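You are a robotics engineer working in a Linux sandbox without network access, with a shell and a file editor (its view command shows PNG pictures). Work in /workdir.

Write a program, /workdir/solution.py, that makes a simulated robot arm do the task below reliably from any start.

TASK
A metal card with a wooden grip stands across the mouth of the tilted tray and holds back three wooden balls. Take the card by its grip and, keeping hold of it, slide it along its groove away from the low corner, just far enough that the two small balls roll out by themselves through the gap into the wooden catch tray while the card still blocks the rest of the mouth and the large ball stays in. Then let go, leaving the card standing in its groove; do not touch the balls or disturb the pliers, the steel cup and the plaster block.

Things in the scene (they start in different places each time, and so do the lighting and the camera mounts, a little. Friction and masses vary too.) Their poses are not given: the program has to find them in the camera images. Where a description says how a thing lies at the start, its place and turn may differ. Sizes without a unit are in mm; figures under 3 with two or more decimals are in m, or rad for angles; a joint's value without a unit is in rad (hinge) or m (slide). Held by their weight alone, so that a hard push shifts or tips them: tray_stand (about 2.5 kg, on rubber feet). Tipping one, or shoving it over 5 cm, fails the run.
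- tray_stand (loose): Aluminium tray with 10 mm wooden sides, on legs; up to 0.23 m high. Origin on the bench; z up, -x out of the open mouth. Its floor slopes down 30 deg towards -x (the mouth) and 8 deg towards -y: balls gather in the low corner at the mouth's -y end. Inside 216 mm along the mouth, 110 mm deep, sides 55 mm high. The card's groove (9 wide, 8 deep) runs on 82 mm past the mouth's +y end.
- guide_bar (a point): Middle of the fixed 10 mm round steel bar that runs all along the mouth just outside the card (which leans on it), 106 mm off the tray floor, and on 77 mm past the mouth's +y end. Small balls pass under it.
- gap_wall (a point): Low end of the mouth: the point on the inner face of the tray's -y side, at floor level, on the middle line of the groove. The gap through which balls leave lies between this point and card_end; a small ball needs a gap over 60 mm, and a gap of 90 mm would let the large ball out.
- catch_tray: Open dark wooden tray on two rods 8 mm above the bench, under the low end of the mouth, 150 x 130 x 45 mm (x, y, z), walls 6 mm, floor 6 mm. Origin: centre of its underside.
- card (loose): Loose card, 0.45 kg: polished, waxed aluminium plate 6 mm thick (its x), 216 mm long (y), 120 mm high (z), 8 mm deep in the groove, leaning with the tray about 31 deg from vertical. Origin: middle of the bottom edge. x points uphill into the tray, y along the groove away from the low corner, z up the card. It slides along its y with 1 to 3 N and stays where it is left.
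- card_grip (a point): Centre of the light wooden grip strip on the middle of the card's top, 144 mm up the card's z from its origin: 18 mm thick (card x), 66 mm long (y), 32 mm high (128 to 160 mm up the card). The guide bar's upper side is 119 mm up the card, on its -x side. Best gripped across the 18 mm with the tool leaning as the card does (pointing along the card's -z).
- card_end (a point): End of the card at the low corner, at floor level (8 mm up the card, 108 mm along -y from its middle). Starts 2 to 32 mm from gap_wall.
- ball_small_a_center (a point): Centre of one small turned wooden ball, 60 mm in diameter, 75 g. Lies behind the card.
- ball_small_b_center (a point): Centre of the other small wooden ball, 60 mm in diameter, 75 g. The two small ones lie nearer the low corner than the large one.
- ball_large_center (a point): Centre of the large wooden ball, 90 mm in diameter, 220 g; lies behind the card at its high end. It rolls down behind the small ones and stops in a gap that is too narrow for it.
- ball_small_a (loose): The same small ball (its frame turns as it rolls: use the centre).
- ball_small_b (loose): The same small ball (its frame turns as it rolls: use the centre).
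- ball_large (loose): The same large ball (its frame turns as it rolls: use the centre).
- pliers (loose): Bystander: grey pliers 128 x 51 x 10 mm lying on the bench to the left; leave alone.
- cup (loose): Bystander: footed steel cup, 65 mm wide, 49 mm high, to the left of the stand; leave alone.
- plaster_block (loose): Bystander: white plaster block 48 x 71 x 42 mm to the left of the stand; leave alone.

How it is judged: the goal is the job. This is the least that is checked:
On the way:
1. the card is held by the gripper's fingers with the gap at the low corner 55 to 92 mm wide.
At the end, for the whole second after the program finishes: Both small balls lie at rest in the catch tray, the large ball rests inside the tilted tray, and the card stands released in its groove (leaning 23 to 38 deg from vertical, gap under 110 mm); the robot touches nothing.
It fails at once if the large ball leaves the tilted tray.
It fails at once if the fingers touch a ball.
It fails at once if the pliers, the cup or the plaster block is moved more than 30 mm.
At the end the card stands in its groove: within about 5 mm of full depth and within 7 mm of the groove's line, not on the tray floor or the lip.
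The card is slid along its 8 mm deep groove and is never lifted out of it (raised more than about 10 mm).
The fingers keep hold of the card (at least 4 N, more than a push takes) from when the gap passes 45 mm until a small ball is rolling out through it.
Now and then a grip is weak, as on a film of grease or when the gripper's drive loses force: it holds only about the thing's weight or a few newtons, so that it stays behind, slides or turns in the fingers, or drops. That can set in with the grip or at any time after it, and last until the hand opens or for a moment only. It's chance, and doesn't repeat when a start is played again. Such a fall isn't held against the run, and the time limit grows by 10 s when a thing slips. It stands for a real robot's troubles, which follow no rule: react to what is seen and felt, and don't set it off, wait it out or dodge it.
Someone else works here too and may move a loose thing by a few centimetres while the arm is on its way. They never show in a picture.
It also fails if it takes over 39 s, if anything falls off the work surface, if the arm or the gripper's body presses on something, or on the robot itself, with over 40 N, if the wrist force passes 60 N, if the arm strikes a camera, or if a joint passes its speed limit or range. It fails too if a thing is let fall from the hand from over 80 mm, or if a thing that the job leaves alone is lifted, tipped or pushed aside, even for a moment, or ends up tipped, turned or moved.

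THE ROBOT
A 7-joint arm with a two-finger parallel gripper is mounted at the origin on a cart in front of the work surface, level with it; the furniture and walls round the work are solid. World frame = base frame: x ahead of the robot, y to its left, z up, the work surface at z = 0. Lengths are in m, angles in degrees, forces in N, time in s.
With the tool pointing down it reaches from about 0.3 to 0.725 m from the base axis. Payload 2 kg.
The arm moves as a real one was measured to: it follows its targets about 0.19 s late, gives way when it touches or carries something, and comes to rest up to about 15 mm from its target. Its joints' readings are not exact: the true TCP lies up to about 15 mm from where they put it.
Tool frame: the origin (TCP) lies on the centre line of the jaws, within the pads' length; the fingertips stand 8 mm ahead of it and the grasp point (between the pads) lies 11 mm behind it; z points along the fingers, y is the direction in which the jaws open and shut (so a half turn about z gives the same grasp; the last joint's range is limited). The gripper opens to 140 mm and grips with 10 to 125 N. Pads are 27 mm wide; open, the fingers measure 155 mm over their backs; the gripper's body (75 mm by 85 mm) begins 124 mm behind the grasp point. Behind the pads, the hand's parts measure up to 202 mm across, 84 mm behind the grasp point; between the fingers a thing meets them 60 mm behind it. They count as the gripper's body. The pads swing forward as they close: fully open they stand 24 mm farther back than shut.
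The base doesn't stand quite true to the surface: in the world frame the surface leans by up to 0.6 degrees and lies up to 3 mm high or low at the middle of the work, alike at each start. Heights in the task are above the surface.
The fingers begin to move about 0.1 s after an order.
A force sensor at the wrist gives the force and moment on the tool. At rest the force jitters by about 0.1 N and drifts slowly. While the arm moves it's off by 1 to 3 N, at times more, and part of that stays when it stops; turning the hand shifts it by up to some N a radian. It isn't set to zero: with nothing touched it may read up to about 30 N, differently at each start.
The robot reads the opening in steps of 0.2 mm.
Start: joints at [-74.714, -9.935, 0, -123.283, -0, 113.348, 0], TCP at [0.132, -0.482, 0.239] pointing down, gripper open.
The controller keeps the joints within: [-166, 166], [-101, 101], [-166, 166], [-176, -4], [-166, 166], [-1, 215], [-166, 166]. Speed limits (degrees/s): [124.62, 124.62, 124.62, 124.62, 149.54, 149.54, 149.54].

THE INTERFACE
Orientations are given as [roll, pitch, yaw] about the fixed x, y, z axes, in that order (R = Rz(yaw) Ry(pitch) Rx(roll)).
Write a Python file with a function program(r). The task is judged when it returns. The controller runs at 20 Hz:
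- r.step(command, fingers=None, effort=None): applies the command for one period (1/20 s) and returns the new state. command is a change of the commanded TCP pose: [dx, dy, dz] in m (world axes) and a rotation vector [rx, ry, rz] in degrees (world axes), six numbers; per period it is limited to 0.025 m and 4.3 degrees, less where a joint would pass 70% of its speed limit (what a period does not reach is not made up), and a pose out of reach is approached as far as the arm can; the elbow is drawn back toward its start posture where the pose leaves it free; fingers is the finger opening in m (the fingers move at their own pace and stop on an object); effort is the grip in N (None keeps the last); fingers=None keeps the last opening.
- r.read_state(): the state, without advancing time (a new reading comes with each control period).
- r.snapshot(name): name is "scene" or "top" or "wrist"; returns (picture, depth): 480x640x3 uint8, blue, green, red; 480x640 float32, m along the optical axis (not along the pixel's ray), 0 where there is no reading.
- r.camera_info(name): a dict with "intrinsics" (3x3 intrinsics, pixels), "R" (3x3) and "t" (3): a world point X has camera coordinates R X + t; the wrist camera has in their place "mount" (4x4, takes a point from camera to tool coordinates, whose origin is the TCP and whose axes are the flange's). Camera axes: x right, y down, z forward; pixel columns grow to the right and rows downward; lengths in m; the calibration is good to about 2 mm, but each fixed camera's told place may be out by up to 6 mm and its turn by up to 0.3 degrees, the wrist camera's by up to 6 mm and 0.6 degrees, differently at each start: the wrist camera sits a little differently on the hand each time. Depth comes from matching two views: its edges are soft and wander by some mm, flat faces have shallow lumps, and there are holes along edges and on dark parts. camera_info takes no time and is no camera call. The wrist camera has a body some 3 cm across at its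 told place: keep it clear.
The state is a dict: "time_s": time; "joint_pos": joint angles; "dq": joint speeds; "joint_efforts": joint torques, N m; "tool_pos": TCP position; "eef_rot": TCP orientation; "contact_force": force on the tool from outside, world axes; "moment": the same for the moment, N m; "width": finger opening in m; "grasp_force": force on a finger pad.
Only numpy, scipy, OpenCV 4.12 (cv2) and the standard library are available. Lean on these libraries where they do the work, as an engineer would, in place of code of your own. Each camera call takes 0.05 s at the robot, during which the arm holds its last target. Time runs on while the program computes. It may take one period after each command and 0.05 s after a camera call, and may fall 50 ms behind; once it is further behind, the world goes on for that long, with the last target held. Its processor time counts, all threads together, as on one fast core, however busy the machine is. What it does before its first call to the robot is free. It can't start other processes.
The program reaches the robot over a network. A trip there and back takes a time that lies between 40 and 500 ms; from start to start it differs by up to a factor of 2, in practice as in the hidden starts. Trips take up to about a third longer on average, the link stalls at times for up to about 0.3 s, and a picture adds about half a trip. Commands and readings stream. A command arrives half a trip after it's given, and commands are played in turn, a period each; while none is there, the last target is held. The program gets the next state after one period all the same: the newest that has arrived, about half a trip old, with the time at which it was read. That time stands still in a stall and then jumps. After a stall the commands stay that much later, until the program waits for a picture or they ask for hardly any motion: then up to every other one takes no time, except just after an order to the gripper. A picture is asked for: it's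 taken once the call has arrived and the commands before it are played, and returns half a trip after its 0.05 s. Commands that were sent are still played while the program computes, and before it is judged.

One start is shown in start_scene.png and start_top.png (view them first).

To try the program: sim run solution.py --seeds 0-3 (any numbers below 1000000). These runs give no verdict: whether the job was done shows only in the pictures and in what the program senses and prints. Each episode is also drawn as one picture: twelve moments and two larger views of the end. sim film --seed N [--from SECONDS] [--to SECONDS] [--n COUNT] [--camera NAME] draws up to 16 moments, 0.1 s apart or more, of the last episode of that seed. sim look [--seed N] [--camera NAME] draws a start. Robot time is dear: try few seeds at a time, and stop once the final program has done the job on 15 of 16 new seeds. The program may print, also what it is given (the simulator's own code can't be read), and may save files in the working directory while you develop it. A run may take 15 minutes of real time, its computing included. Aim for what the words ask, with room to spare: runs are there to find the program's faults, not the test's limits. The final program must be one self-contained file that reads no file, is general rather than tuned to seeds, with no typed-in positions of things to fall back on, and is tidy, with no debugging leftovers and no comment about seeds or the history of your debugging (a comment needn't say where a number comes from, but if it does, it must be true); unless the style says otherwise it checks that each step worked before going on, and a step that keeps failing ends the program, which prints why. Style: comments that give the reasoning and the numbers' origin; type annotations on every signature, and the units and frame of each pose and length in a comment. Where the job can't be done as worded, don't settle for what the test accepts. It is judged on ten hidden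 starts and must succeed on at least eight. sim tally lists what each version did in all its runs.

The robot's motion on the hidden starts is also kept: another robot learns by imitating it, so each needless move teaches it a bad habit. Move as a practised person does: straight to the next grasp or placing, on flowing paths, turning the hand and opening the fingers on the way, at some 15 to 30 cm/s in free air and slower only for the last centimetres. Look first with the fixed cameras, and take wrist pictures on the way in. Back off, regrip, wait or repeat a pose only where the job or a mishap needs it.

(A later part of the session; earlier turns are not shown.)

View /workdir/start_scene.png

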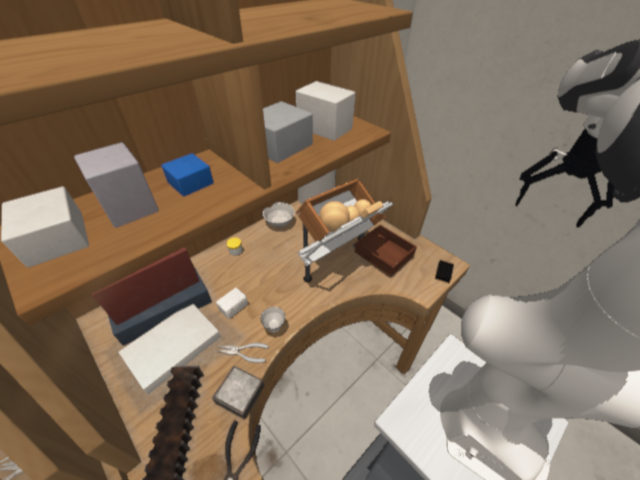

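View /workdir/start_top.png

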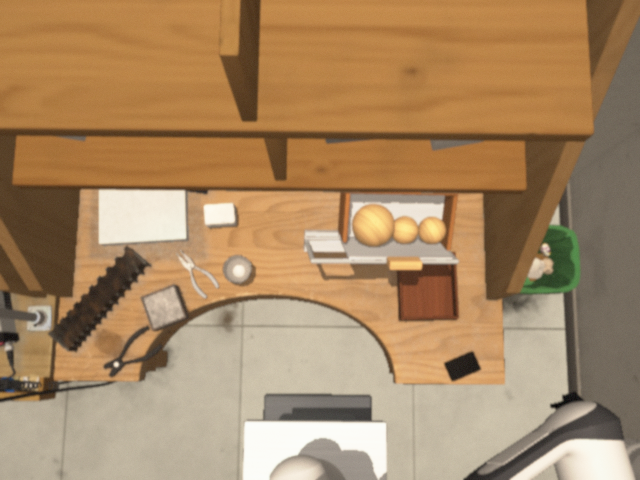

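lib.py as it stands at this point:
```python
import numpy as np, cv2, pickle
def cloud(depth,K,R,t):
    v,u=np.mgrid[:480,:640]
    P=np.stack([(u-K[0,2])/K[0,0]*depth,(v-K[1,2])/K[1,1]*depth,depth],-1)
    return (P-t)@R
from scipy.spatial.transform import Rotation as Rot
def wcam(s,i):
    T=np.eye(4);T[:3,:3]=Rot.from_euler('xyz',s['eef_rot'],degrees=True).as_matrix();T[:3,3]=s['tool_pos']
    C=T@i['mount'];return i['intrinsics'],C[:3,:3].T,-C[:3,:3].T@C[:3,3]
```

```bash
cd /workdir; cat > solution.py <<'E'
"""Slide the card along its groove until the two small balls, but not the large one, roll out.

The top camera finds the stand. The wrist camera then sees stand, grip and fingers in one picture,
so neither the measured gap nor the grasp rests on the arm's inexact joint readings. The fixed
cameras confirm where the balls went.

Lengths are in m, angles in rad, forces in N and times in s, unless a comment says otherwise.
Frames:
  world  the robot's base, z up from the bench.
  tool   origin at the TCP, z along the fingers, y across the jaws.
  tray   origin at gap_wall, x uphill into the tray, y along the groove away from the low corner,
         z square to the tray's floor (up the card).
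"Measured" marks a number taken from depth pictures or motion logs of this rig.
"""
from __future__ import annotations

from typing import Any, Callable, NamedTuple, Sequence

import cv2
import numpy as np
from scipy.interpolate import CubicHermiteSpline
from scipy.ndimage import map_coordinates
from scipy.optimize import least_squares
from scipy.spatial.transform import Rotation

Vector = Sequence[float] | np.ndarray

# The things, from the task's description unless marked as measured.
TRAY_TILT = Rotation.from_euler("xy", [8, -30], degrees=True)  # tray axes in the world at zero yaw
SMALL_RADIUS, LARGE_RADIUS = 0.030, 0.045  # m
CARD_HALF_LENGTH = 0.108  # m, tray y from card_end to the grip's centre
GRIP_LENGTH = 0.066  # m, tray y
GRIP_X = -0.0035  # m, tray x of the grip while the card leans on the bar (measured)
GRIP_Z, GRIP_TOP_Z = 0.136, 0.152  # m, tray z: 144 and 160 mm up the card less the 8 mm groove
CATCH_CENTRE = (-0.095, 0.045)  # m, level offset from gap_wall along the stand's x, y (measured)
CATCH_HALF_INSIDE = (0.069, 0.059)  # m, along the stand's x, y
CATCH_FLOOR_Z = 0.014  # m, world z: 8 mm rods and a 6 mm floor

# Gaps, m along tray y.
GAP_CHECK = 0.039  # last look at the hold before 45 mm, from where the fingers must stay shut
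GAP_OPEN = 0.069  # 9 mm over a small ball: room for the 2 mm or so by which a picture errs
GAP_STEP, GAP_MAX = 0.005, 0.080  # widening for balls that stick, to 10 mm under the large ball
GAP_TOLERANCE = 0.004

# The hand.
JAWS_OPEN = 0.056  # m: 19 mm free on each side of the 18 mm grip
GRIP_EFFORT, FIRM_EFFORT = 50.0, 100.0  # N: the usual squeeze, and the one after a slip
SLIP_LIMIT = 0.005  # m of travel between pads and grip that is more than measuring noise
AIR_SPEED, NEAR_SPEED, SLIDE_SPEED = 0.21, 0.08, 0.045  # m/s, means over a move
PERIOD = 0.05  # s
ATTEMPTS = 4
DEADLINE = 35.0  # s: leaves time to let go and withdraw within the 39 s allowed


class StepFailed(Exception):
    """A step did not work and trying again will not help."""


class Pose(NamedTuple):
    """A frame in the world: its origin (m) and its axes."""

    pos: np.ndarray
    rot: Rotation

    def to_world(self, points: Vector) -> np.ndarray:
        """Points (m) from this frame to the world."""
        return np.asarray(points) @ self.rot.as_matrix().T + self.pos

    def to_local(self, points: Vector) -> np.ndarray:
        """Points (m) from the world to this frame."""
        return (np.asarray(points) - self.pos) @ self.rot.as_matrix()

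    def minus(self, other: Pose) -> np.ndarray:
        """The shift (m) and rotation vector (rad), world axes, that take `other` to this pose."""
        return np.r_[self.pos - other.pos, (self.rot * other.rot.inv()).as_rotvec()]

    def plus(self, change: np.ndarray) -> Pose:
        """This pose after a shift (m) and rotation vector (rad) in world axes."""
        return Pose(self.pos + change[:3], Rotation.from_rotvec(change[3:]) * self.rot)

    def towards(self, other: Pose, share: float) -> Pose:
        """The pose `share` of the way from this one to `other`."""
        return self.plus(share * other.minus(self))


class View(NamedTuple):
    """What one picture shows."""

    tray: Pose  # tray frame in the world
    grip: np.ndarray  # m, tray frame: centre of the grip
    tcp: np.ndarray  # m, tray frame: the TCP when the picture was taken

    @property
    def gap(self) -> float:
        """Distance (m, tray y) from gap_wall to card_end."""
        return float(self.grip[1] - CARD_HALF_LENGTH)

    @property
    def lead(self) -> float:
        """How far (m, tray y) the pads are ahead of the grip's centre."""
        return float(self.tcp[1] - self.grip[1])

    def hand_pose(self, along: float = 0.0, above: float = 0.0) -> Pose:
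        """TCP pose (world) at the seated card's grip, offset along tray y and z (m).

        With the TCP at the grip's centre the pads cover 24 mm of the grip and stay 17 mm above the
        bar. Of the two equal grasps this is the nearer to the start posture.
        """
        x, y, z = self.tray.rot.as_matrix().T
        return Pose(self.tray.to_world([GRIP_X, self.grip[1] + along, GRIP_Z + above]),
                    Rotation.from_matrix(np.column_stack([-y, -x, -z])))


# ---------------------------------------------------------------------------------------- seeing

class StandModel:
    """Signed distance to the stand's surface, tabulated in the tray frame for fast fitting."""

    LOW, HIGH, CELL = np.array([-0.06, -0.05, -0.03]), np.array([0.16, 0.33, 0.125]), 0.002  # m
    # Opposite corners (m, tray frame); the x extents that the task leaves out are measured.
    BOXES = (((-0.029, -0.010, -0.012), (0.125, 0.226, 0.0)),  # floor and lip
             ((-0.029, 0.216, -0.012), (0.012, 0.298, 0.0)),  # run-out of the groove
             ((-0.029, -0.010, -0.012), (0.125, 0.0, 0.055)),  # low side
             ((0.008, 0.216, -0.012), (0.125, 0.226, 0.055)),  # high side
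             ((0.115, -0.010, -0.012), (0.125, 0.226, 0.055)),  # back
             ((-0.0052, 0.002, -0.008), (0.0008, 0.298, 0.112)))  # the card, over all its travel
    BAR_ENDS, BAR_RADIUS = ((-0.0105, -0.015, 0.106), (-0.0105, 0.293, 0.106)), 0.005  # m, tray
    # Centre (m, tray frame) and radius (m) of the balls, lined up along the card from the corner.
    BALLS = (((0.031, 0.030, 0.030), SMALL_RADIUS), ((0.031, 0.090, 0.030), SMALL_RADIUS),
             ((0.046, 0.162, 0.045), LARGE_RADIUS))

    def __init__(self) -> None:
        """Tabulate the stand alone and with the balls still lined up."""
        axes = np.ix_(*(np.arange(low, high + self.CELL, self.CELL)
                        for low, high in zip(self.LOW, self.HIGH)))

        def to_box(low: Vector, high: Vector) -> np.ndarray:
            """Signed distance (m) to a box (corners in m, tray frame), a line or a point."""
            x, y, z = (np.maximum(a - t, t - b) for t, a, b in zip(axes, low, high))
            outside = np.sqrt(sum(np.maximum(t, 0) ** 2 for t in (x, y, z)))
            return outside + np.minimum(np.maximum(np.maximum(x, y), z), 0)

        self.bare = np.min([to_box(*box) for box in self.BOXES]
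                           + [to_box(*self.BAR_ENDS) - self.BAR_RADIUS], axis=0)
        self.loaded = np.min([self.bare] + [to_box(c, c) - r for c, r in self.BALLS], axis=0)

    def fit(self, cloud: np.ndarray, guess: Pose, loaded: bool) -> Pose | None:
        """Tray pose (world) near `guess` that suits `cloud` (m, world), or None if none does.

        `loaded` tells that the balls are still lined up; otherwise their space is left out.
        """
        table = self.loaded if loaded else self.bare

        def distances(change: np.ndarray, points: np.ndarray) -> np.ndarray:
            """Distances (m) of points (m, tray frame) from the model shifted (m) and turned."""
            moved = (points - change[:3]) @ cv2.Rodrigues(change[3:])[0]
            return map_coordinates(table, ((moved - self.LOW) / self.CELL).T, order=1,
                                   mode="nearest")

        world = valid_points(cloud[::2, ::2])
        world = world[in_box(guess.to_local(world), self.LOW - 0.01, self.HIGH + 0.01)]
        tray = guess
        # A wide outlier scale (m) draws in a guess that is 2 cm off; a narrow one then settles it.
        for scale, count in ((0.008, 500), (0.0015, 2000)):
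            local = tray.to_local(world)
            keep = in_box(local, self.LOW, self.HIGH)
            if not loaded:
                keep &= ~in_box(local, (0.008, 0.008, 0.015), (0.105, 0.208, 0.100))
            if keep.sum() < 300:
                return None
            local = local[keep][::1 + keep.sum() // count]
            found = least_squares(distances, np.zeros(6), args=(local,), loss="cauchy",
                                  f_scale=scale, x_scale=[0.01] * 3 + [0.05] * 3, ftol=1e-4,
                                  max_nfev=15)
            tray = Pose(tray.to_world(found.x[:3]), tray.rot * Rotation.from_rotvec(found.x[3:]))
        upright = (tray.rot * TRAY_TILT.inv()).as_matrix()[2, 2] > np.cos(np.radians(6))
        return tray if upright and np.mean(np.abs(found.fun) < 0.005) > 0.6 else None


def valid_points(cloud: np.ndarray) -> np.ndarray:
    """The points (n x 3, m, same frame) of a picture-shaped cloud that have a reading."""
    return cloud[np.isfinite(cloud[..., 2])]


def in_box(points: np.ndarray, low: Vector, high: Vector) -> np.ndarray:
    """Which points lie between two corners (m, all in one frame)."""
    return np.logical_and.reduce([(points[..., i] > low[i]) & (points[..., i] < high[i])
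                                  for i in range(3)])


def search_stand(cloud: np.ndarray) -> Pose | None:
    """Rough tray pose (world) from `cloud` (m, world), with no prior guess.

    The grip's top is a peak about 0.24 m above the bench (measured). Each such peak of the height
    map is tried at each yaw, and scored by how well the tops of bar, sides and balls then match.
    """
    low, high, cell = np.array([0.0, -0.7, -0.02]), np.array([0.9, 0.7, 0.29]), 0.005  # m, world
    points = valid_points(cloud[::2, ::2])
    points = points[in_box(points, low, high)]
    heights = np.zeros(np.ceil((high - low)[:2] / cell).astype(int) + 1, np.float32)
    np.maximum.at(heights, tuple(((points - low)[:, :2] / cell).astype(int).T), points[:, 2])
    heights = cv2.morphologyEx(heights, cv2.MORPH_CLOSE, np.ones((3, 3)))
    is_peak = (np.abs(heights - 0.24) < 0.03) & (heights == cv2.dilate(heights, np.ones((3, 3))))
    if not is_peak.any():
        return None
    peaks = np.column_stack([low[:2] + (np.argwhere(is_peak) + 0.5) * cell, heights[is_peak]])

    # Landmarks (m, tray frame): tops of the card, the three sides and the balls, bare floor.
    lines = (((-0.003, 0.04, 0.112), (-0.003, 0.07, 0.112)),
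             ((-0.003, 0.18, 0.112), (-0.003, 0.21, 0.112)),
             ((0.02, -0.005, 0.055), (0.12, -0.005, 0.055)),
             ((0.02, 0.221, 0.055), (0.12, 0.221, 0.055)),
             ((0.12, 0.0, 0.055), (0.12, 0.216, 0.055)),
             ((0.07, 0.02, 0.0), (0.07, 0.10, 0.0)))
    up = TRAY_TILT.inv().apply([0, 0, 1])
    marks = np.vstack([np.linspace(a, b, 4) for a, b in lines]
                      + [np.tile(c + r * up, (3, 1)) for c, r in StandModel.BALLS])
    # The peak may lie anywhere along the grip, 77 to 173 mm from gap_wall at the start.
    anchors = np.linspace([GRIP_X, 0.085, GRIP_TOP_Z], [GRIP_X, 0.165, GRIP_TOP_Z], 6)
    best_cost, best = np.inf, None
    for yaw in np.radians(np.arange(-60, 61, 5)):  # the mouth faces the robot
        rot = Rotation.from_euler("z", yaw) * TRAY_TILT
        origins = (peaks[:, None] - rot.apply(anchors)).reshape(-1, 3)
        placed = origins[:, None] + rot.apply(marks)
        i, j = (np.clip(((placed[..., k] - low[k]) / cell).astype(int), 0, heights.shape[k] - 1)
                for k in (0, 1))
        costs = np.minimum(np.abs(heights[i, j] - placed[..., 2]), 0.03).mean(axis=1)
        if costs.min() < best_cost:
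            best_cost, best = costs.min(), Pose(origins[costs.argmin()], rot)
    return best


def find_grip(cloud: np.ndarray, tray: Pose) -> np.ndarray | None:
    """Centre (m, tray frame) of the grip, from its top face in `cloud` (m, world), or None."""
    normal = tray.rot.as_matrix()[:, 2].astype(np.float32)
    mask = np.abs(cloud @ normal - float(tray.pos @ normal) - GRIP_TOP_Z) < 0.012
    mask[mask] = in_box(tray.to_local(cloud[mask]), (-0.03, 0.05, 0.0), (0.04, 0.26, 1.0))
    # The opening removes the stray pixels that soft depth edges leave in mid-air.
    count, labels, stats, _ = cv2.connectedComponentsWithStats(
        cv2.morphologyEx(mask.astype(np.uint8), cv2.MORPH_OPEN, np.ones((3, 3))))
    if count < 2:
        return None
    face = tray.to_local(cloud[labels == 1 + stats[1:, cv2.CC_STAT_AREA].argmax()])
    x, _, top = np.median(face, axis=0)
    # The ends are read along the middle line, clear of the rounded corners and of the pads.
    near, far = np.percentile(face[np.abs(face[:, 0] - x) < 0.005, 1], [1, 99])
    if abs(far - near - GRIP_LENGTH) > 0.012:
        return None
    return np.array([x, (near + far) / 2, top - (GRIP_TOP_Z - GRIP_Z)])


def find_balls(points: np.ndarray, radius: float, most: int) -> np.ndarray:
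    """Centres (n x 3) of up to `most` balls among `points`; all in m, in one frame with z up."""
    enough = 25  # points; the fixed cameras put 100 or more on a ball that is in plain view
    centres = []
    while len(centres) < most and len(points) >= enough:
        crown = points[np.argsort(points[:, 2])[-5]]  # not the very highest, which may be a stray
        found = least_squares(lambda c: np.linalg.norm(points - c, axis=1) - radius,
                              crown - [0, 0, radius], loss="cauchy", f_scale=0.002, x_scale=0.01,
                              max_nfev=30)
        if np.sum(np.abs(found.fun) < 0.003) < enough:
            break
        centres.append(found.x)
        points = points[found.fun > 0.006]
    return np.reshape(centres, (-1, 3))


class Eyes:
    """Turns the cameras' depth pictures into views of the stand, the card and the balls."""

    PICTURE_AGE = 0.06  # s by which a picture precedes the state that arrives with it

    def __init__(self, robot: Any, arm: Arm, model: StandModel) -> None:
        """Keep the robot, the arm whose hand bears the wrist camera, and the stand's model."""
        self.robot, self.arm, self.model = robot, arm, model
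        self.jaw_middle: float | None = None  # m, tool y at which the wrist camera sees the TCP
        self.loaded = True  # the balls are still lined up behind the card

    def cloud(self, camera: str) -> np.ndarray:
        """Picture-shaped points (m; NaN without depth): tool frame for "wrist", else world."""
        _, depth = self.robot.snapshot(camera)
        info = self.robot.camera_info(camera)
        if camera == "wrist":
            rot, pos = info["mount"][:3, :3], info["mount"][:3, 3]
        else:
            rot, pos = info["R"].T, -info["R"].T @ info["t"]
        depth = np.where(depth > 0, depth, np.float32("nan"))
        rows, columns = np.indices(depth.shape, dtype=np.float32, sparse=True)
        return cv2.transform(cv2.merge([columns * depth, rows * depth, depth]),
                             np.column_stack([rot @ np.linalg.inv(info["intrinsics"]), pos]))

    def wrist_cloud(self) -> tuple[np.ndarray, Pose]:
        """Wrist camera's points (m, world) without the fingers, and the TCP's pose (world) then."""
        before = self.robot.read_state()
        cloud = self.cloud("wrist")
        after = self.robot.read_state()
        span = max(after["time_s"] - before["time_s"], self.PICTURE_AGE)
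        tcp = tcp_pose(after).towards(tcp_pose(before), self.PICTURE_AGE / span)
        if self.jaw_middle is None:
            # The camera sits some mm from its told place: the pads' inner faces show by how much.
            pads = cloud[in_box(cloud, (-0.02, -0.05, -0.045), (0.01, 0.05, -0.02))][:, 1]
            left, right = pads[pads > 0], pads[pads < 0]
            if min(len(left), len(right)) > 50:
                self.jaw_middle = float(np.percentile(left, 15) + np.percentile(right, 85)) / 2
        cloud[..., 1] -= self.jaw_middle or 0.0
        # Soft depth edges trail the fingers some 2 cm past their tips.
        cloud[(np.abs(cloud[..., 1]) > after["width"] / 2 - 0.002) & (cloud[..., 2] < 0.02)
              & (np.abs(cloud[..., 0]) < 0.03)] = np.nan
        return cv2.transform(cloud, np.column_stack([tcp.rot.as_matrix(), tcp.pos])), tcp

    def look(self, camera: str, last: View | None = None) -> View:
        """Find stand and grip, starting from the `last` view and searching anew if it is stale."""
        for _ in range(3):
            if camera == "wrist":
                cloud, tcp = self.wrist_cloud()
            else:
                cloud, tcp = self.cloud(camera), tcp_pose(self.arm.state)
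            tray = last and self.model.fit(cloud, last.tray, self.loaded)
            grip = tray and find_grip(cloud, tray)
            if grip is None:
                rough = search_stand(cloud)
                tray = rough and self.model.fit(cloud, rough, self.loaded)
                grip = tray and find_grip(cloud, tray)
            if grip is not None:
                return View(tray, grip, tray.to_local(tcp.pos))
        raise StepFailed(f"the {camera} camera does not show the stand and the card's grip")

    def caught_balls(self, view: View) -> np.ndarray:
        """Centres (n x 3, m, world) of the small balls that lie in the catch tray."""
        cloud = self.cloud("scene")  # from above, the arm hides the catch tray
        tray = self.model.fit(cloud, view.tray, loaded=False) or view.tray
        heading = (tray.rot * TRAY_TILT.inv()).apply([1, 0, 0])
        level = Rotation.from_euler("z", np.arctan2(heading[1], heading[0]))
        catch = Pose(tray.pos * [1, 1, 0] + level.apply([*CATCH_CENTRE, CATCH_FLOOR_Z]), level)
        points = catch.to_local(valid_points(cloud))
        x, y = np.array(CATCH_HALF_INSIDE) - 0.008  # m, clear of the walls' soft edges
        upper_halves = points[in_box(points, (-x, -y, SMALL_RADIUS), (x, y, 0.075))]
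        centres = find_balls(upper_halves, SMALL_RADIUS, 2)
        return catch.to_world(centres[np.abs(centres[:, 2] - SMALL_RADIUS) < 0.013])

    def large_ball(self, view: View) -> np.ndarray | None:
        """Centre (m, tray frame) of the large ball, or None if it is not in the tilted tray."""
        cloud = self.cloud("top")
        tray = self.model.fit(cloud, view.tray, loaded=False) or view.tray
        points = tray.to_local(valid_points(cloud))
        # Behind the card only the large ball reaches more than 65 mm above the floor.
        crown = points[in_box(points, (0.012, 0.0, 0.065), (0.11, 0.216, 0.10))]
        centres = find_balls(crown, LARGE_RADIUS, 1)
        return centres[0] if len(centres) else None


# ---------------------------------------------------------------------------------------- moving

def tcp_pose(state: dict[str, Any]) -> Pose:
    """The TCP's pose (m, world) by the joints' readings."""
    return Pose(np.array(state["tool_pos"]),
                Rotation.from_euler("xyz", state["eef_rot"], degrees=True))


class Arm:
    """Smooth TCP moves, with feedback against joint friction and a soft touch in contact."""

    LAG = 0.13  # s; two such lags in a row match the 0.28 s from order to reading (measured)
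    P_GAIN, I_GAIN = 0.5, 2.0  # 1 and 1/s: low enough to be well damped with that delay
    ERROR_CAP = np.array([0.006] * 3 + [0.03] * 3)  # m and rad, world; more is lag, not friction
    TRIM_CAP = np.array([0.025] * 3 + [0.06] * 3)  # m and rad, world
    STIFFNESS = 1200.0  # N/m across the groove: 3 mm of misjudgement cost under 4 N

    def __init__(self, robot: Any) -> None:
        """Start at rest where the arm stands."""
        self.robot = robot
        self.state = robot.read_state()
        # TCP poses (world): the wanted one, the one ordered, and the wanted one after each lag.
        self.wanted = self.ordered = tcp_pose(self.state)
        self.lagged = [self.wanted, self.wanted]
        self.velocity = np.zeros(3)  # m/s, world, of the wanted pose
        self.error = np.zeros(6)  # m and rad, world: expected less read pose
        self.trim = np.zeros(6)  # m and rad, world: the integrated error
        self.force_zero = np.array(self.state["contact_force"])  # N, world
        self.groove: np.ndarray | None = None  # tray y in world axes, while the card is held

    @property
    def force(self) -> np.ndarray:
        """Force (N, world) on the hand since the sensor was last zeroed."""
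        return self.state["contact_force"] - self.force_zero

    def zero_force(self) -> None:
        """Take the present reading as no contact."""
        self.force_zero = np.array(self.robot.read_state()["contact_force"])

    def step(self, jaws: float | None = None, effort: float | None = None) -> None:
        """Spend one period following the wanted pose; `jaws` in m, `effort` in N."""
        order = self.wanted.plus(self.trim + self.P_GAIN * self.error)
        change = order.minus(self.ordered)
        self.ordered, earlier = order, self.state["time_s"]
        self.state = self.robot.step(np.r_[change[:3], np.degrees(change[3:])], fingers=jaws,
                                     effort=effort)
        # Going by the readings' own clock keeps stalls and pictures from winding up the trim.
        elapsed = self.state["time_s"] - earlier
        for _ in range(4):
            share = 1 - np.exp(-elapsed / 4 / self.LAG)
            self.lagged = [self.lagged[0].towards(self.wanted, share),
                           self.lagged[1].towards(self.lagged[0], share)]
        self.error = np.clip(self.lagged[1].minus(tcp_pose(self.state)),
                             -self.ERROR_CAP, self.ERROR_CAP)
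        drive = self.error.copy()
        if self.groove is not None:
            # Groove and bar guide the held card: give way across them, and do not twist it.
            drive[:3] += (self.force - self.groove * (self.force @ self.groove)) / self.STIFFNESS
            drive[3:] = 0
        self.trim = np.clip(self.trim + self.I_GAIN * min(elapsed, 2 * PERIOD) * drive,
                            -self.TRIM_CAP, self.TRIM_CAP)

    def move(self, goal: Pose, speed: float, end_velocity: Vector = (0, 0, 0),
             jaws: float | None = None, effort: float | None = None,
             max_force: float = np.inf) -> bool:
        """Glide to `goal` (world) at a mean `speed` (m/s), arriving at `end_velocity` (m/s, world).

        `jaws` (m) and `effort` (N) are ordered on the way. Stops and returns False if the hand
        meets more than `max_force` (N).
        """
        start = self.wanted
        change = goal.minus(start)
        # A mean of 0.7 rad/s keeps the peak turn rate under the controller's 1.5 rad/s.
        duration = max(np.linalg.norm(change[:3]) / speed, np.linalg.norm(change[3:]) / 0.7, 0.3)
        times = PERIOD * np.arange(1, np.ceil(duration / PERIOD) + 1)
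        path = CubicHermiteSpline([0, times[-1]], [np.zeros(6), change],
                                  [np.r_[self.velocity, 0, 0, 0], np.r_[end_velocity, 0, 0, 0]])
        for offset in path(times):
            self.wanted = start.plus(offset)
            self.step(jaws, effort)
            jaws = effort = None
            if np.linalg.norm(self.force) > max_force:
                self.wanted, self.velocity = tcp_pose(self.state), np.zeros(3)
                return False
        self.velocity = np.array(end_velocity, dtype=float)
        return True

    def hold_until(self, done: Callable[[], bool], timeout: float) -> bool:
        """Keep the wanted pose until `done()`, for at most `timeout` (s); tell whether it came."""
        for _ in range(round(timeout / PERIOD)):
            if done():
                break
            self.step()
        return done()

    def arrive(self, within: float) -> None:
        """Let the lagging arm come `within` that distance (m) of the wanted pose."""
        self.hold_until(lambda: np.linalg.norm(self.wanted.pos - self.state["tool_pos"]) < within,
                        0.6)


# --------------------------------------------------------------------------------------- the job

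class Job:
    """The steps of the task, each checked by sight or touch."""

    HOVER = 0.065  # m, tray z above the grasp: the fingertips clear the grip's top by 41 mm
    BUMP, JAM = 14.0, 22.0  # N: well over the moving sensor's error; under the loaded stand's weight

    def __init__(self, robot: Any) -> None:
        """Build the model while time is still free, then find the stand from above."""
        model = StandModel()
        self.arm = Arm(robot)
        self.eyes = Eyes(robot, self.arm, model)
        self.view = self.eyes.look("top")

    def look(self) -> None:
        """Renew the view with the wrist camera."""
        self.view = self.eyes.look("wrist", self.view)

    def check_time(self, doing: str) -> None:
        """Give up while there is still time to withdraw."""
        if self.arm.state["time_s"] > DEADLINE:
            raise StepFailed(f"time ran out while {doing}")

    def holding(self) -> bool:
        """Whether the pads press firmly on something as thick as the 18 mm grip."""
        state = self.arm.state
        return abs(state["width"] - 0.018) < 0.004 and state["grasp_force"] > 0.3 * GRIP_EFFORT

    def approach(self) -> None:
        """Sweep to above the grip, curving into the descent, and look from there in passing."""
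        for _ in range(ATTEMPTS):
            hover = self.view.hand_pose(above=self.HOVER)
            self.arm.move(hover, AIR_SPEED, hover.rot.apply([0, 0, NEAR_SPEED]), jaws=JAWS_OPEN)
            self.look()
            # The descent can take up 25 mm across the card; more means that the stand was moved.
            if abs(self.view.tray.to_local(hover.pos)[0] - GRIP_X) < 0.025:
                return
        raise StepFailed("the stand does not stay in one place")

    def grasp(self) -> None:
        """Bring the open jaws round the grip, centre them by sight and shut them."""
        for _ in range(ATTEMPTS):
            self.check_time("reaching for the grip")
            self.arm.zero_force()
            if self.arm.move(self.view.hand_pose(), NEAR_SPEED, max_force=self.BUMP):
                self.arm.arrive(0.005)
                self.look()
                # Up to 12 mm can be made good while the jaws shut, without a pad shoving the card.
                if np.abs(self.view.tcp - self.view.grip).max() < 0.012:
                    self.arm.zero_force()
                    self.arm.groove = self.view.tray.rot.apply([0, 1, 0])
                    self.arm.move(self.view.hand_pose(along=self.view.lead), NEAR_SPEED, jaws=0.0,
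                                  effort=GRIP_EFFORT)
                    if self.arm.hold_until(self.holding, 0.8):
                        return
                    self.release()
                    continue
            self.withdraw()
            self.look()
        raise StepFailed("the fingers get no firm hold of the grip")

    def slide_to(self, gap: float, end_speed: float = 0.0) -> bool:
        """Slide the card to `gap` (m), leaving at `end_speed` (m/s); tell if it kept with the hand."""
        before = self.view
        self.eyes.loaded &= gap <= GAP_CHECK  # further on, the first ball sinks into the gap
        free = self.arm.move(before.hand_pose(along=before.lead + gap - before.gap), SLIDE_SPEED,
                             end_speed * self.arm.groove, max_force=self.JAM)
        if not end_speed:
            self.arm.arrive(0.003)
        self.look()
        return free and self.holding() and abs(self.view.lead - before.lead) < SLIP_LIMIT

    def pull_open(self, gap: float) -> bool:
        """Open the gap to `gap` (m) without letting go; False if that needs a new grasp."""
        # The hold is checked in passing, unless the stretch is too short to show a slip.
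        if self.view.gap < GAP_CHECK - SLIP_LIMIT and not self.slide_to(GAP_CHECK, SLIDE_SPEED / 2):
            self.arm.velocity = np.zeros(3)
            return False
        for _ in range(3):
            kept_up = self.slide_to(gap)
            if self.view.gap > gap - GAP_TOLERANCE:
                return True
            if not kept_up:
                self.arm.step(effort=FIRM_EFFORT)
            if self.view.lead + gap - self.view.gap > GRIP_LENGTH / 2:
                break  # one more slip would take the pads off the grip's end
        if GAP_CHECK + GAP_TOLERANCE < self.view.gap < 2 * SMALL_RADIUS:
            self.slide_to(GAP_CHECK)  # never let go with a ball on the brink, wedging the gap open
        return False

    def open_gap(self, gap: float) -> None:
        """Open the gap to `gap` (m), grasping anew whenever the card stays behind."""
        for attempt in range(ATTEMPTS):
            self.check_time("sliding the card")
            if attempt:
                self.release()
                self.grasp()
            if self.pull_open(gap):
                return
        raise StepFailed(f"the card does not follow the hand (gap {self.view.gap * 1e3:.0f} mm)")

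    def balls_sorted(self) -> bool:
        """Hold the card until the small balls are caught and the large one is in the low corner."""
        give_up = self.arm.state["time_s"] + 3.0  # s
        while self.arm.state["time_s"] < give_up:
            self.check_time("waiting for the balls")
            if len(self.eyes.caught_balls(self.view)) == 2:
                large = self.eyes.large_ball(self.view)
                if large is not None and large[1] < LARGE_RADIUS + 0.01:
                    return True
            self.arm.step()
        return False

    def let_balls_out(self) -> None:
        """Open the gap just wide enough, and a little more only if the small balls stick."""
        for gap in np.arange(GAP_OPEN, GAP_MAX, GAP_STEP):
            self.open_gap(gap)
            if self.balls_sorted():
                return
        raise StepFailed("even at the widest safe gap the balls are not seen where they belong")

    def release(self) -> None:
        """Open the jaws until the pads are clear of the grip."""
        self.arm.step(jaws=JAWS_OPEN)
        opened = self.arm.hold_until(lambda: self.arm.state["width"] > 0.030, 1.5)
        self.arm.groove = None
        if not opened:
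            raise StepFailed("the gripper does not open")

    def withdraw(self) -> None:
        """Draw the open hand back along its fingers until it is clear of the card."""
        here = self.arm.wanted
        self.arm.move(Pose(here.to_world([0, 0, -self.HOVER]), here.rot), 1.5 * NEAR_SPEED)
        self.arm.arrive(0.008)

    def check_result(self) -> None:
        """Confirm that the card stands in its groove and the balls rest where they belong."""
        self.look()
        # The task allows 5 mm of depth; 7 degrees of lean move the grip 17 mm.
        if abs(self.view.grip[2] - GRIP_Z) > 0.005 or abs(self.view.grip[0] - GRIP_X) > 0.017:
            raise StepFailed("the card does not stand properly in its groove")
        earlier = self.eyes.caught_balls(self.view)
        while True:
            large = self.eyes.large_ball(self.view)
            now = self.eyes.caught_balls(self.view)
            if large is not None and len(now) == len(earlier) == 2:
                travel = np.linalg.norm(now[:, None] - earlier, axis=2).min(axis=1)
                if travel.max() < 0.002:  # m, about the scatter of a resting ball's fitted centre
                    return
            earlier = now
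            self.arm.step()
            self.check_time("waiting to see the balls at rest")


def program(r: Any) -> None:
    """Do the task with the robot `r`, and print how it ended."""
    try:
        job = Job(r)
        job.approach()
        try:
            job.grasp()
            job.let_balls_out()
        finally:
            job.release()
            job.withdraw()
        job.check_result()
    except StepFailed as failure:
        print(f"Stopped: {failure}.")
    else:
        print("Done: both small balls are in the catch tray, the large one stayed in, and the card "
              f"stands at a gap of {job.view.gap * 1e3:.0f} mm.")
E
cat > t1.py <<'E'
from lib import *
import solution as S,time
np.set_printoptions(suppress=True,linewidth=200,precision=1)
M=S.StandModel()
class Fake:
    def __init__(s,pic,info,st): s.p,s.i,s.s=pic,info,st
    def snapshot(s,n): return s.p
    def camera_info(s,n): return s.i
    def read_state(s): return s.s
def eyes(*a):
    f=Fake(*a);return S.Eyes(f,S.Arm(f),M)
def show(n,v,t): print(n,v.tray.pos*1e3,v.tray.rot.as_euler('xyz',degrees=True),'grip',v.grip*1e3,'gap %.1f'%(v.gap*1e3),'tcp',v.tcp*1e3,'%.0fms'%((time.process_time()-t)*1e3))
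if __name__=='__main__':
  ims=[]
  for s in range(4):
    d=pickle.load(open(f'data/c{s}.pkl','rb'))
    e=eyes(d['top'],d['top_i'],d['s0']);ro=S.search_stand(e.cloud('top'));print('rough',ro.pos*1e3,ro.rot.as_euler('xyz',degrees=True))
    t=time.process_time();v=e.look('top');show('top',v,t);print('large',e.large_ball(v)*1e3)
    e2=eyes(d['scene'],d['scene_i'],d['s0']);tr=M.fit(e2.cloud('scene'),v.tray,False);print('scene',tr and (tr.pos*1e3,tr.rot.as_euler('xyz',degrees=True)),e2.caught_balls(v))
    for c,T in((e.cloud('top'),v.tray),(e2.cloud('scene'),tr or v.tray)):
        L=S.Pose(T.pos*[1,1,0],Rot.from_euler('z',T.rot.as_euler('xyz')[2])).to_local(S.valid_points(c));L=L[S.in_box(L,(-.25,-.07,.035),(.03,.16,.06))]
        A=np.zeros((460,560,3),np.uint8);A[::20]=40;A[:,::20]=40;A[140]=A[:,500]=(0,0,255);A[((L[:,1]+.07)*2000).astype(int),((L[:,0]+.25)*2000).astype(int)]=255;ims.append(A)
        print('  catch',np.percentile(L[:,:2],[5,95],axis=0).T.ravel()*1e3)
    if s<2:
        w=pickle.load(open(f'data/w{s}.pkl','rb'))
        for k in range(5):
          for ld in (True,False):
            p,st,i=w['w'][k];e=eyes(p,i,st);e.loaded=ld;t=time.process_time()
            try: show(f'w{k} {ld}',e.look('wrist',v),t);print('    ',e.jaw_middle)
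            except S.StepFailed as x: print(k,x)
  cv2.imwrite('pics/a.png',np.vstack([np.hstack(ims[0:6:2]),np.hstack(ims[1:6:2])]))
E
OMP_NUM_THREADS=1 OPENBLAS_NUM_THREADS=1 python3 t1.py
```

View /workdir/pics/a.png

```text
rough [ 527.9 -272.4   94.7] [  8. -30. -10.]
top [ 514.8 -270.9   88.8] [  9.1 -30.7 -15.2] grip [  5.3 140.  132.4] gap 32.0 tcp [-193.3 -254.8  334.2] 27ms
large [ 46.2 163.7  41.2]
scene (array([ 503.7, -270.6,   87.1]), array([  9.5, -29.3, -15.9])) []
  catch [-174.9  -52.1  -49.5   85.7]
  catch [-175.3  -17.2  -52.3   83.4]
w0 True [ 504.  -284.5   91.4] [  7.5 -28.7 -14.3] grip [ -3.9 137.3 135.6] gap 29.3 tcp [-28.6  53.1 234.7] 20ms
     -0.0021300669759511948
w0 False [ 504.2 -284.2   91.4] [  7.5 -28.8 -14.3] grip [ -3.8 137.1 135.6] gap 29.1 tcp [-28.4  53.  234.7] 22ms
     -0.0021300669759511948
w1 True [ 506.7 -287.2   95.7] [  7.1 -29.  -14. ] grip [ -3.5 137.9 135.7] gap 29.9 tcp [  0.1 125.7 214.1] 19ms
     -0.0023230426013469696
w1 False [ 508.5 -279.5   97. ] [  7.1 -29.  -13.9] grip [ -3.7 130.1 135.4] gap 22.1 tcp [ -0.1 117.9 213.8] 18ms
     -0.0023230426013469696
w2 True [ 511.3 -285.3   98.7] [  7.2 -29.3 -13.7] grip [ -3.8 138.7 135.6] gap 30.7 tcp [ -4.3 155.2 172.5] 18ms
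     -0.002068929374217987
w2 False [ 512.8 -276.9   99.6] [  7.3 -29.3 -13.8] grip [ -3.7 130.2 135.5] gap 22.2 tcp [ -4.1 146.7 172.4] 18ms
     -0.002068929374217987
w3 True [ 515.1 -285.3  102.2] [  7.2 -29.6 -13.5] grip [ -2.4 139.  135.6] gap 31.0 tcp [ -5.4 212.8 167.5] 22ms
     -0.0014587510377168655
w3 False [ 504.1 -269.8   95.2] [  8.8 -29.1 -16.5] grip [  7.4 127.8 135.7] gap 19.8 tcp [  1.1 201.2 167.3] 27ms
     -0.0014587510377168655
w4 True [ 502.7 -280.9   90.8] [  7.5 -27.9 -14.5] grip [ -6.4 138.6 135.4] gap 30.6 tcp [-69.1 184.4 176.9] 20ms
     None
w4 False [ 504.4 -271.5   91.8] [  7.5 -28.  -14.5] grip [ -6.3 129.  135.3] gap 21.0 tcp [-69.1 174.8 176.8] 19ms
     None
rough [ 570.9 -221.6   91.3] [  8. -30.  15.]
top [ 565.  -225.1   87.4] [  7.8 -28.3  14.2] grip [ -0.3 123.  131. ] gap 15.0 tcp [-353.4  -93.2  378.5] 24ms
large [ 45.6 160.5  41.6]
scene (array([ 567.6, -223.6,   86.9]), array([  7.6, -29.3,  13.6])) []
  catch [-125.4    6.7  -39.5  134.9]
  catch [-174.1  -26.3  -56.6   77.2]
w0 True [ 559.2 -248.2   87.8] [  7.5 -28.3  13.7] grip [ -4.1 123.2 135.4] gap 15.2 tcp [-40.   53.4 236.9] 19ms
     0.0035460591316223145
w0 False [ 556.8 -239.4   89. ] [  7.6 -28.3  13.7] grip [ -4.1 114.2 135.3] gap 6.2 tcp [-40.   44.6 236.9] 17ms
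     0.0035460591316223145
w1 True [ 562.4 -248.7   92. ] [  7.6 -28.6  13.4] grip [ -3.1 122.2 135.5] gap 14.2 tcp [ -0.3 120.7 213. ] 18ms
     0.003517432138323784
w1 False [ 559.8 -240.7   93.2] [  7.6 -28.6  13.4] grip [ -3.3 113.7 135.2] gap 5.7 tcp [ -0.5 112.3 212.7] 19ms
     0.003517432138323784
w2 True [ 565.5 -247.3   94.8] [  7.4 -28.7  13.7] grip [ -3.3 123.4 135.4] gap 15.4 tcp [  0.9 147.8 165.4] 18ms
     0.0034552626311779022
w2 False [ 565.5 -247.3   94.8] [  7.4 -28.9  13.7] grip [ -3.  123.3 135.4] gap 15.3 tcp [  1.3 147.7 165.4] 27ms
     0.0034552626311779022
3 the wrist camera does not show the stand and the card's grip
3 the wrist camera does not show the stand and the card's grip
w4 True [ 561.7 -243.6   90.9] [  7.5 -28.5  13.8] grip [ -8.6 124.7 134.9] gap 16.7 tcp [-87.5 179.3 158.7] 17ms
     None
w4 False [ 559.  -234.3   92. ] [  7.4 -28.4  13.9] grip [ -8.7 115.  135. ] gap 7.0 tcp [-87.5 169.7 158.8] 18ms
     None
rough [ 534.5 -181.6   92. ] [  8. -30. -10.]
top [ 525.2 -186.8   90.3] [  9.1 -30.3 -11.7] grip [  3.9 135.5 129.4] gap 27.5 tcp [-205.7 -318.4  347.2] 21ms
large [ 47.3 165.3  36. ]
scene (array([ 514.2, -181.5,   80.6]), array([  9.6, -29.6, -13.7])) []
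  catch [-176.   -15.   -43.8  127. ]
  catch [-175.4  -18.2  -53.4   79.2]
rough [ 541.8 -285.7   93.2] [  8. -30.   5.]
Traceback (most recent call last):
  File "/workdir/t1.py", line 18, in <module>
    t=time.process_time();v=e.look('top');show('top',v,t);print('large',e.large_ball(v)*1e3)
                            ~~~~~~^^^^^^^
  File "/workdir/solution.py", line 326, in look
    raise StepFailed(f"the {camera} camera does not show the stand and the card's grip")
solution.StepFailed: the top camera does not show the stand and the card's grip
```

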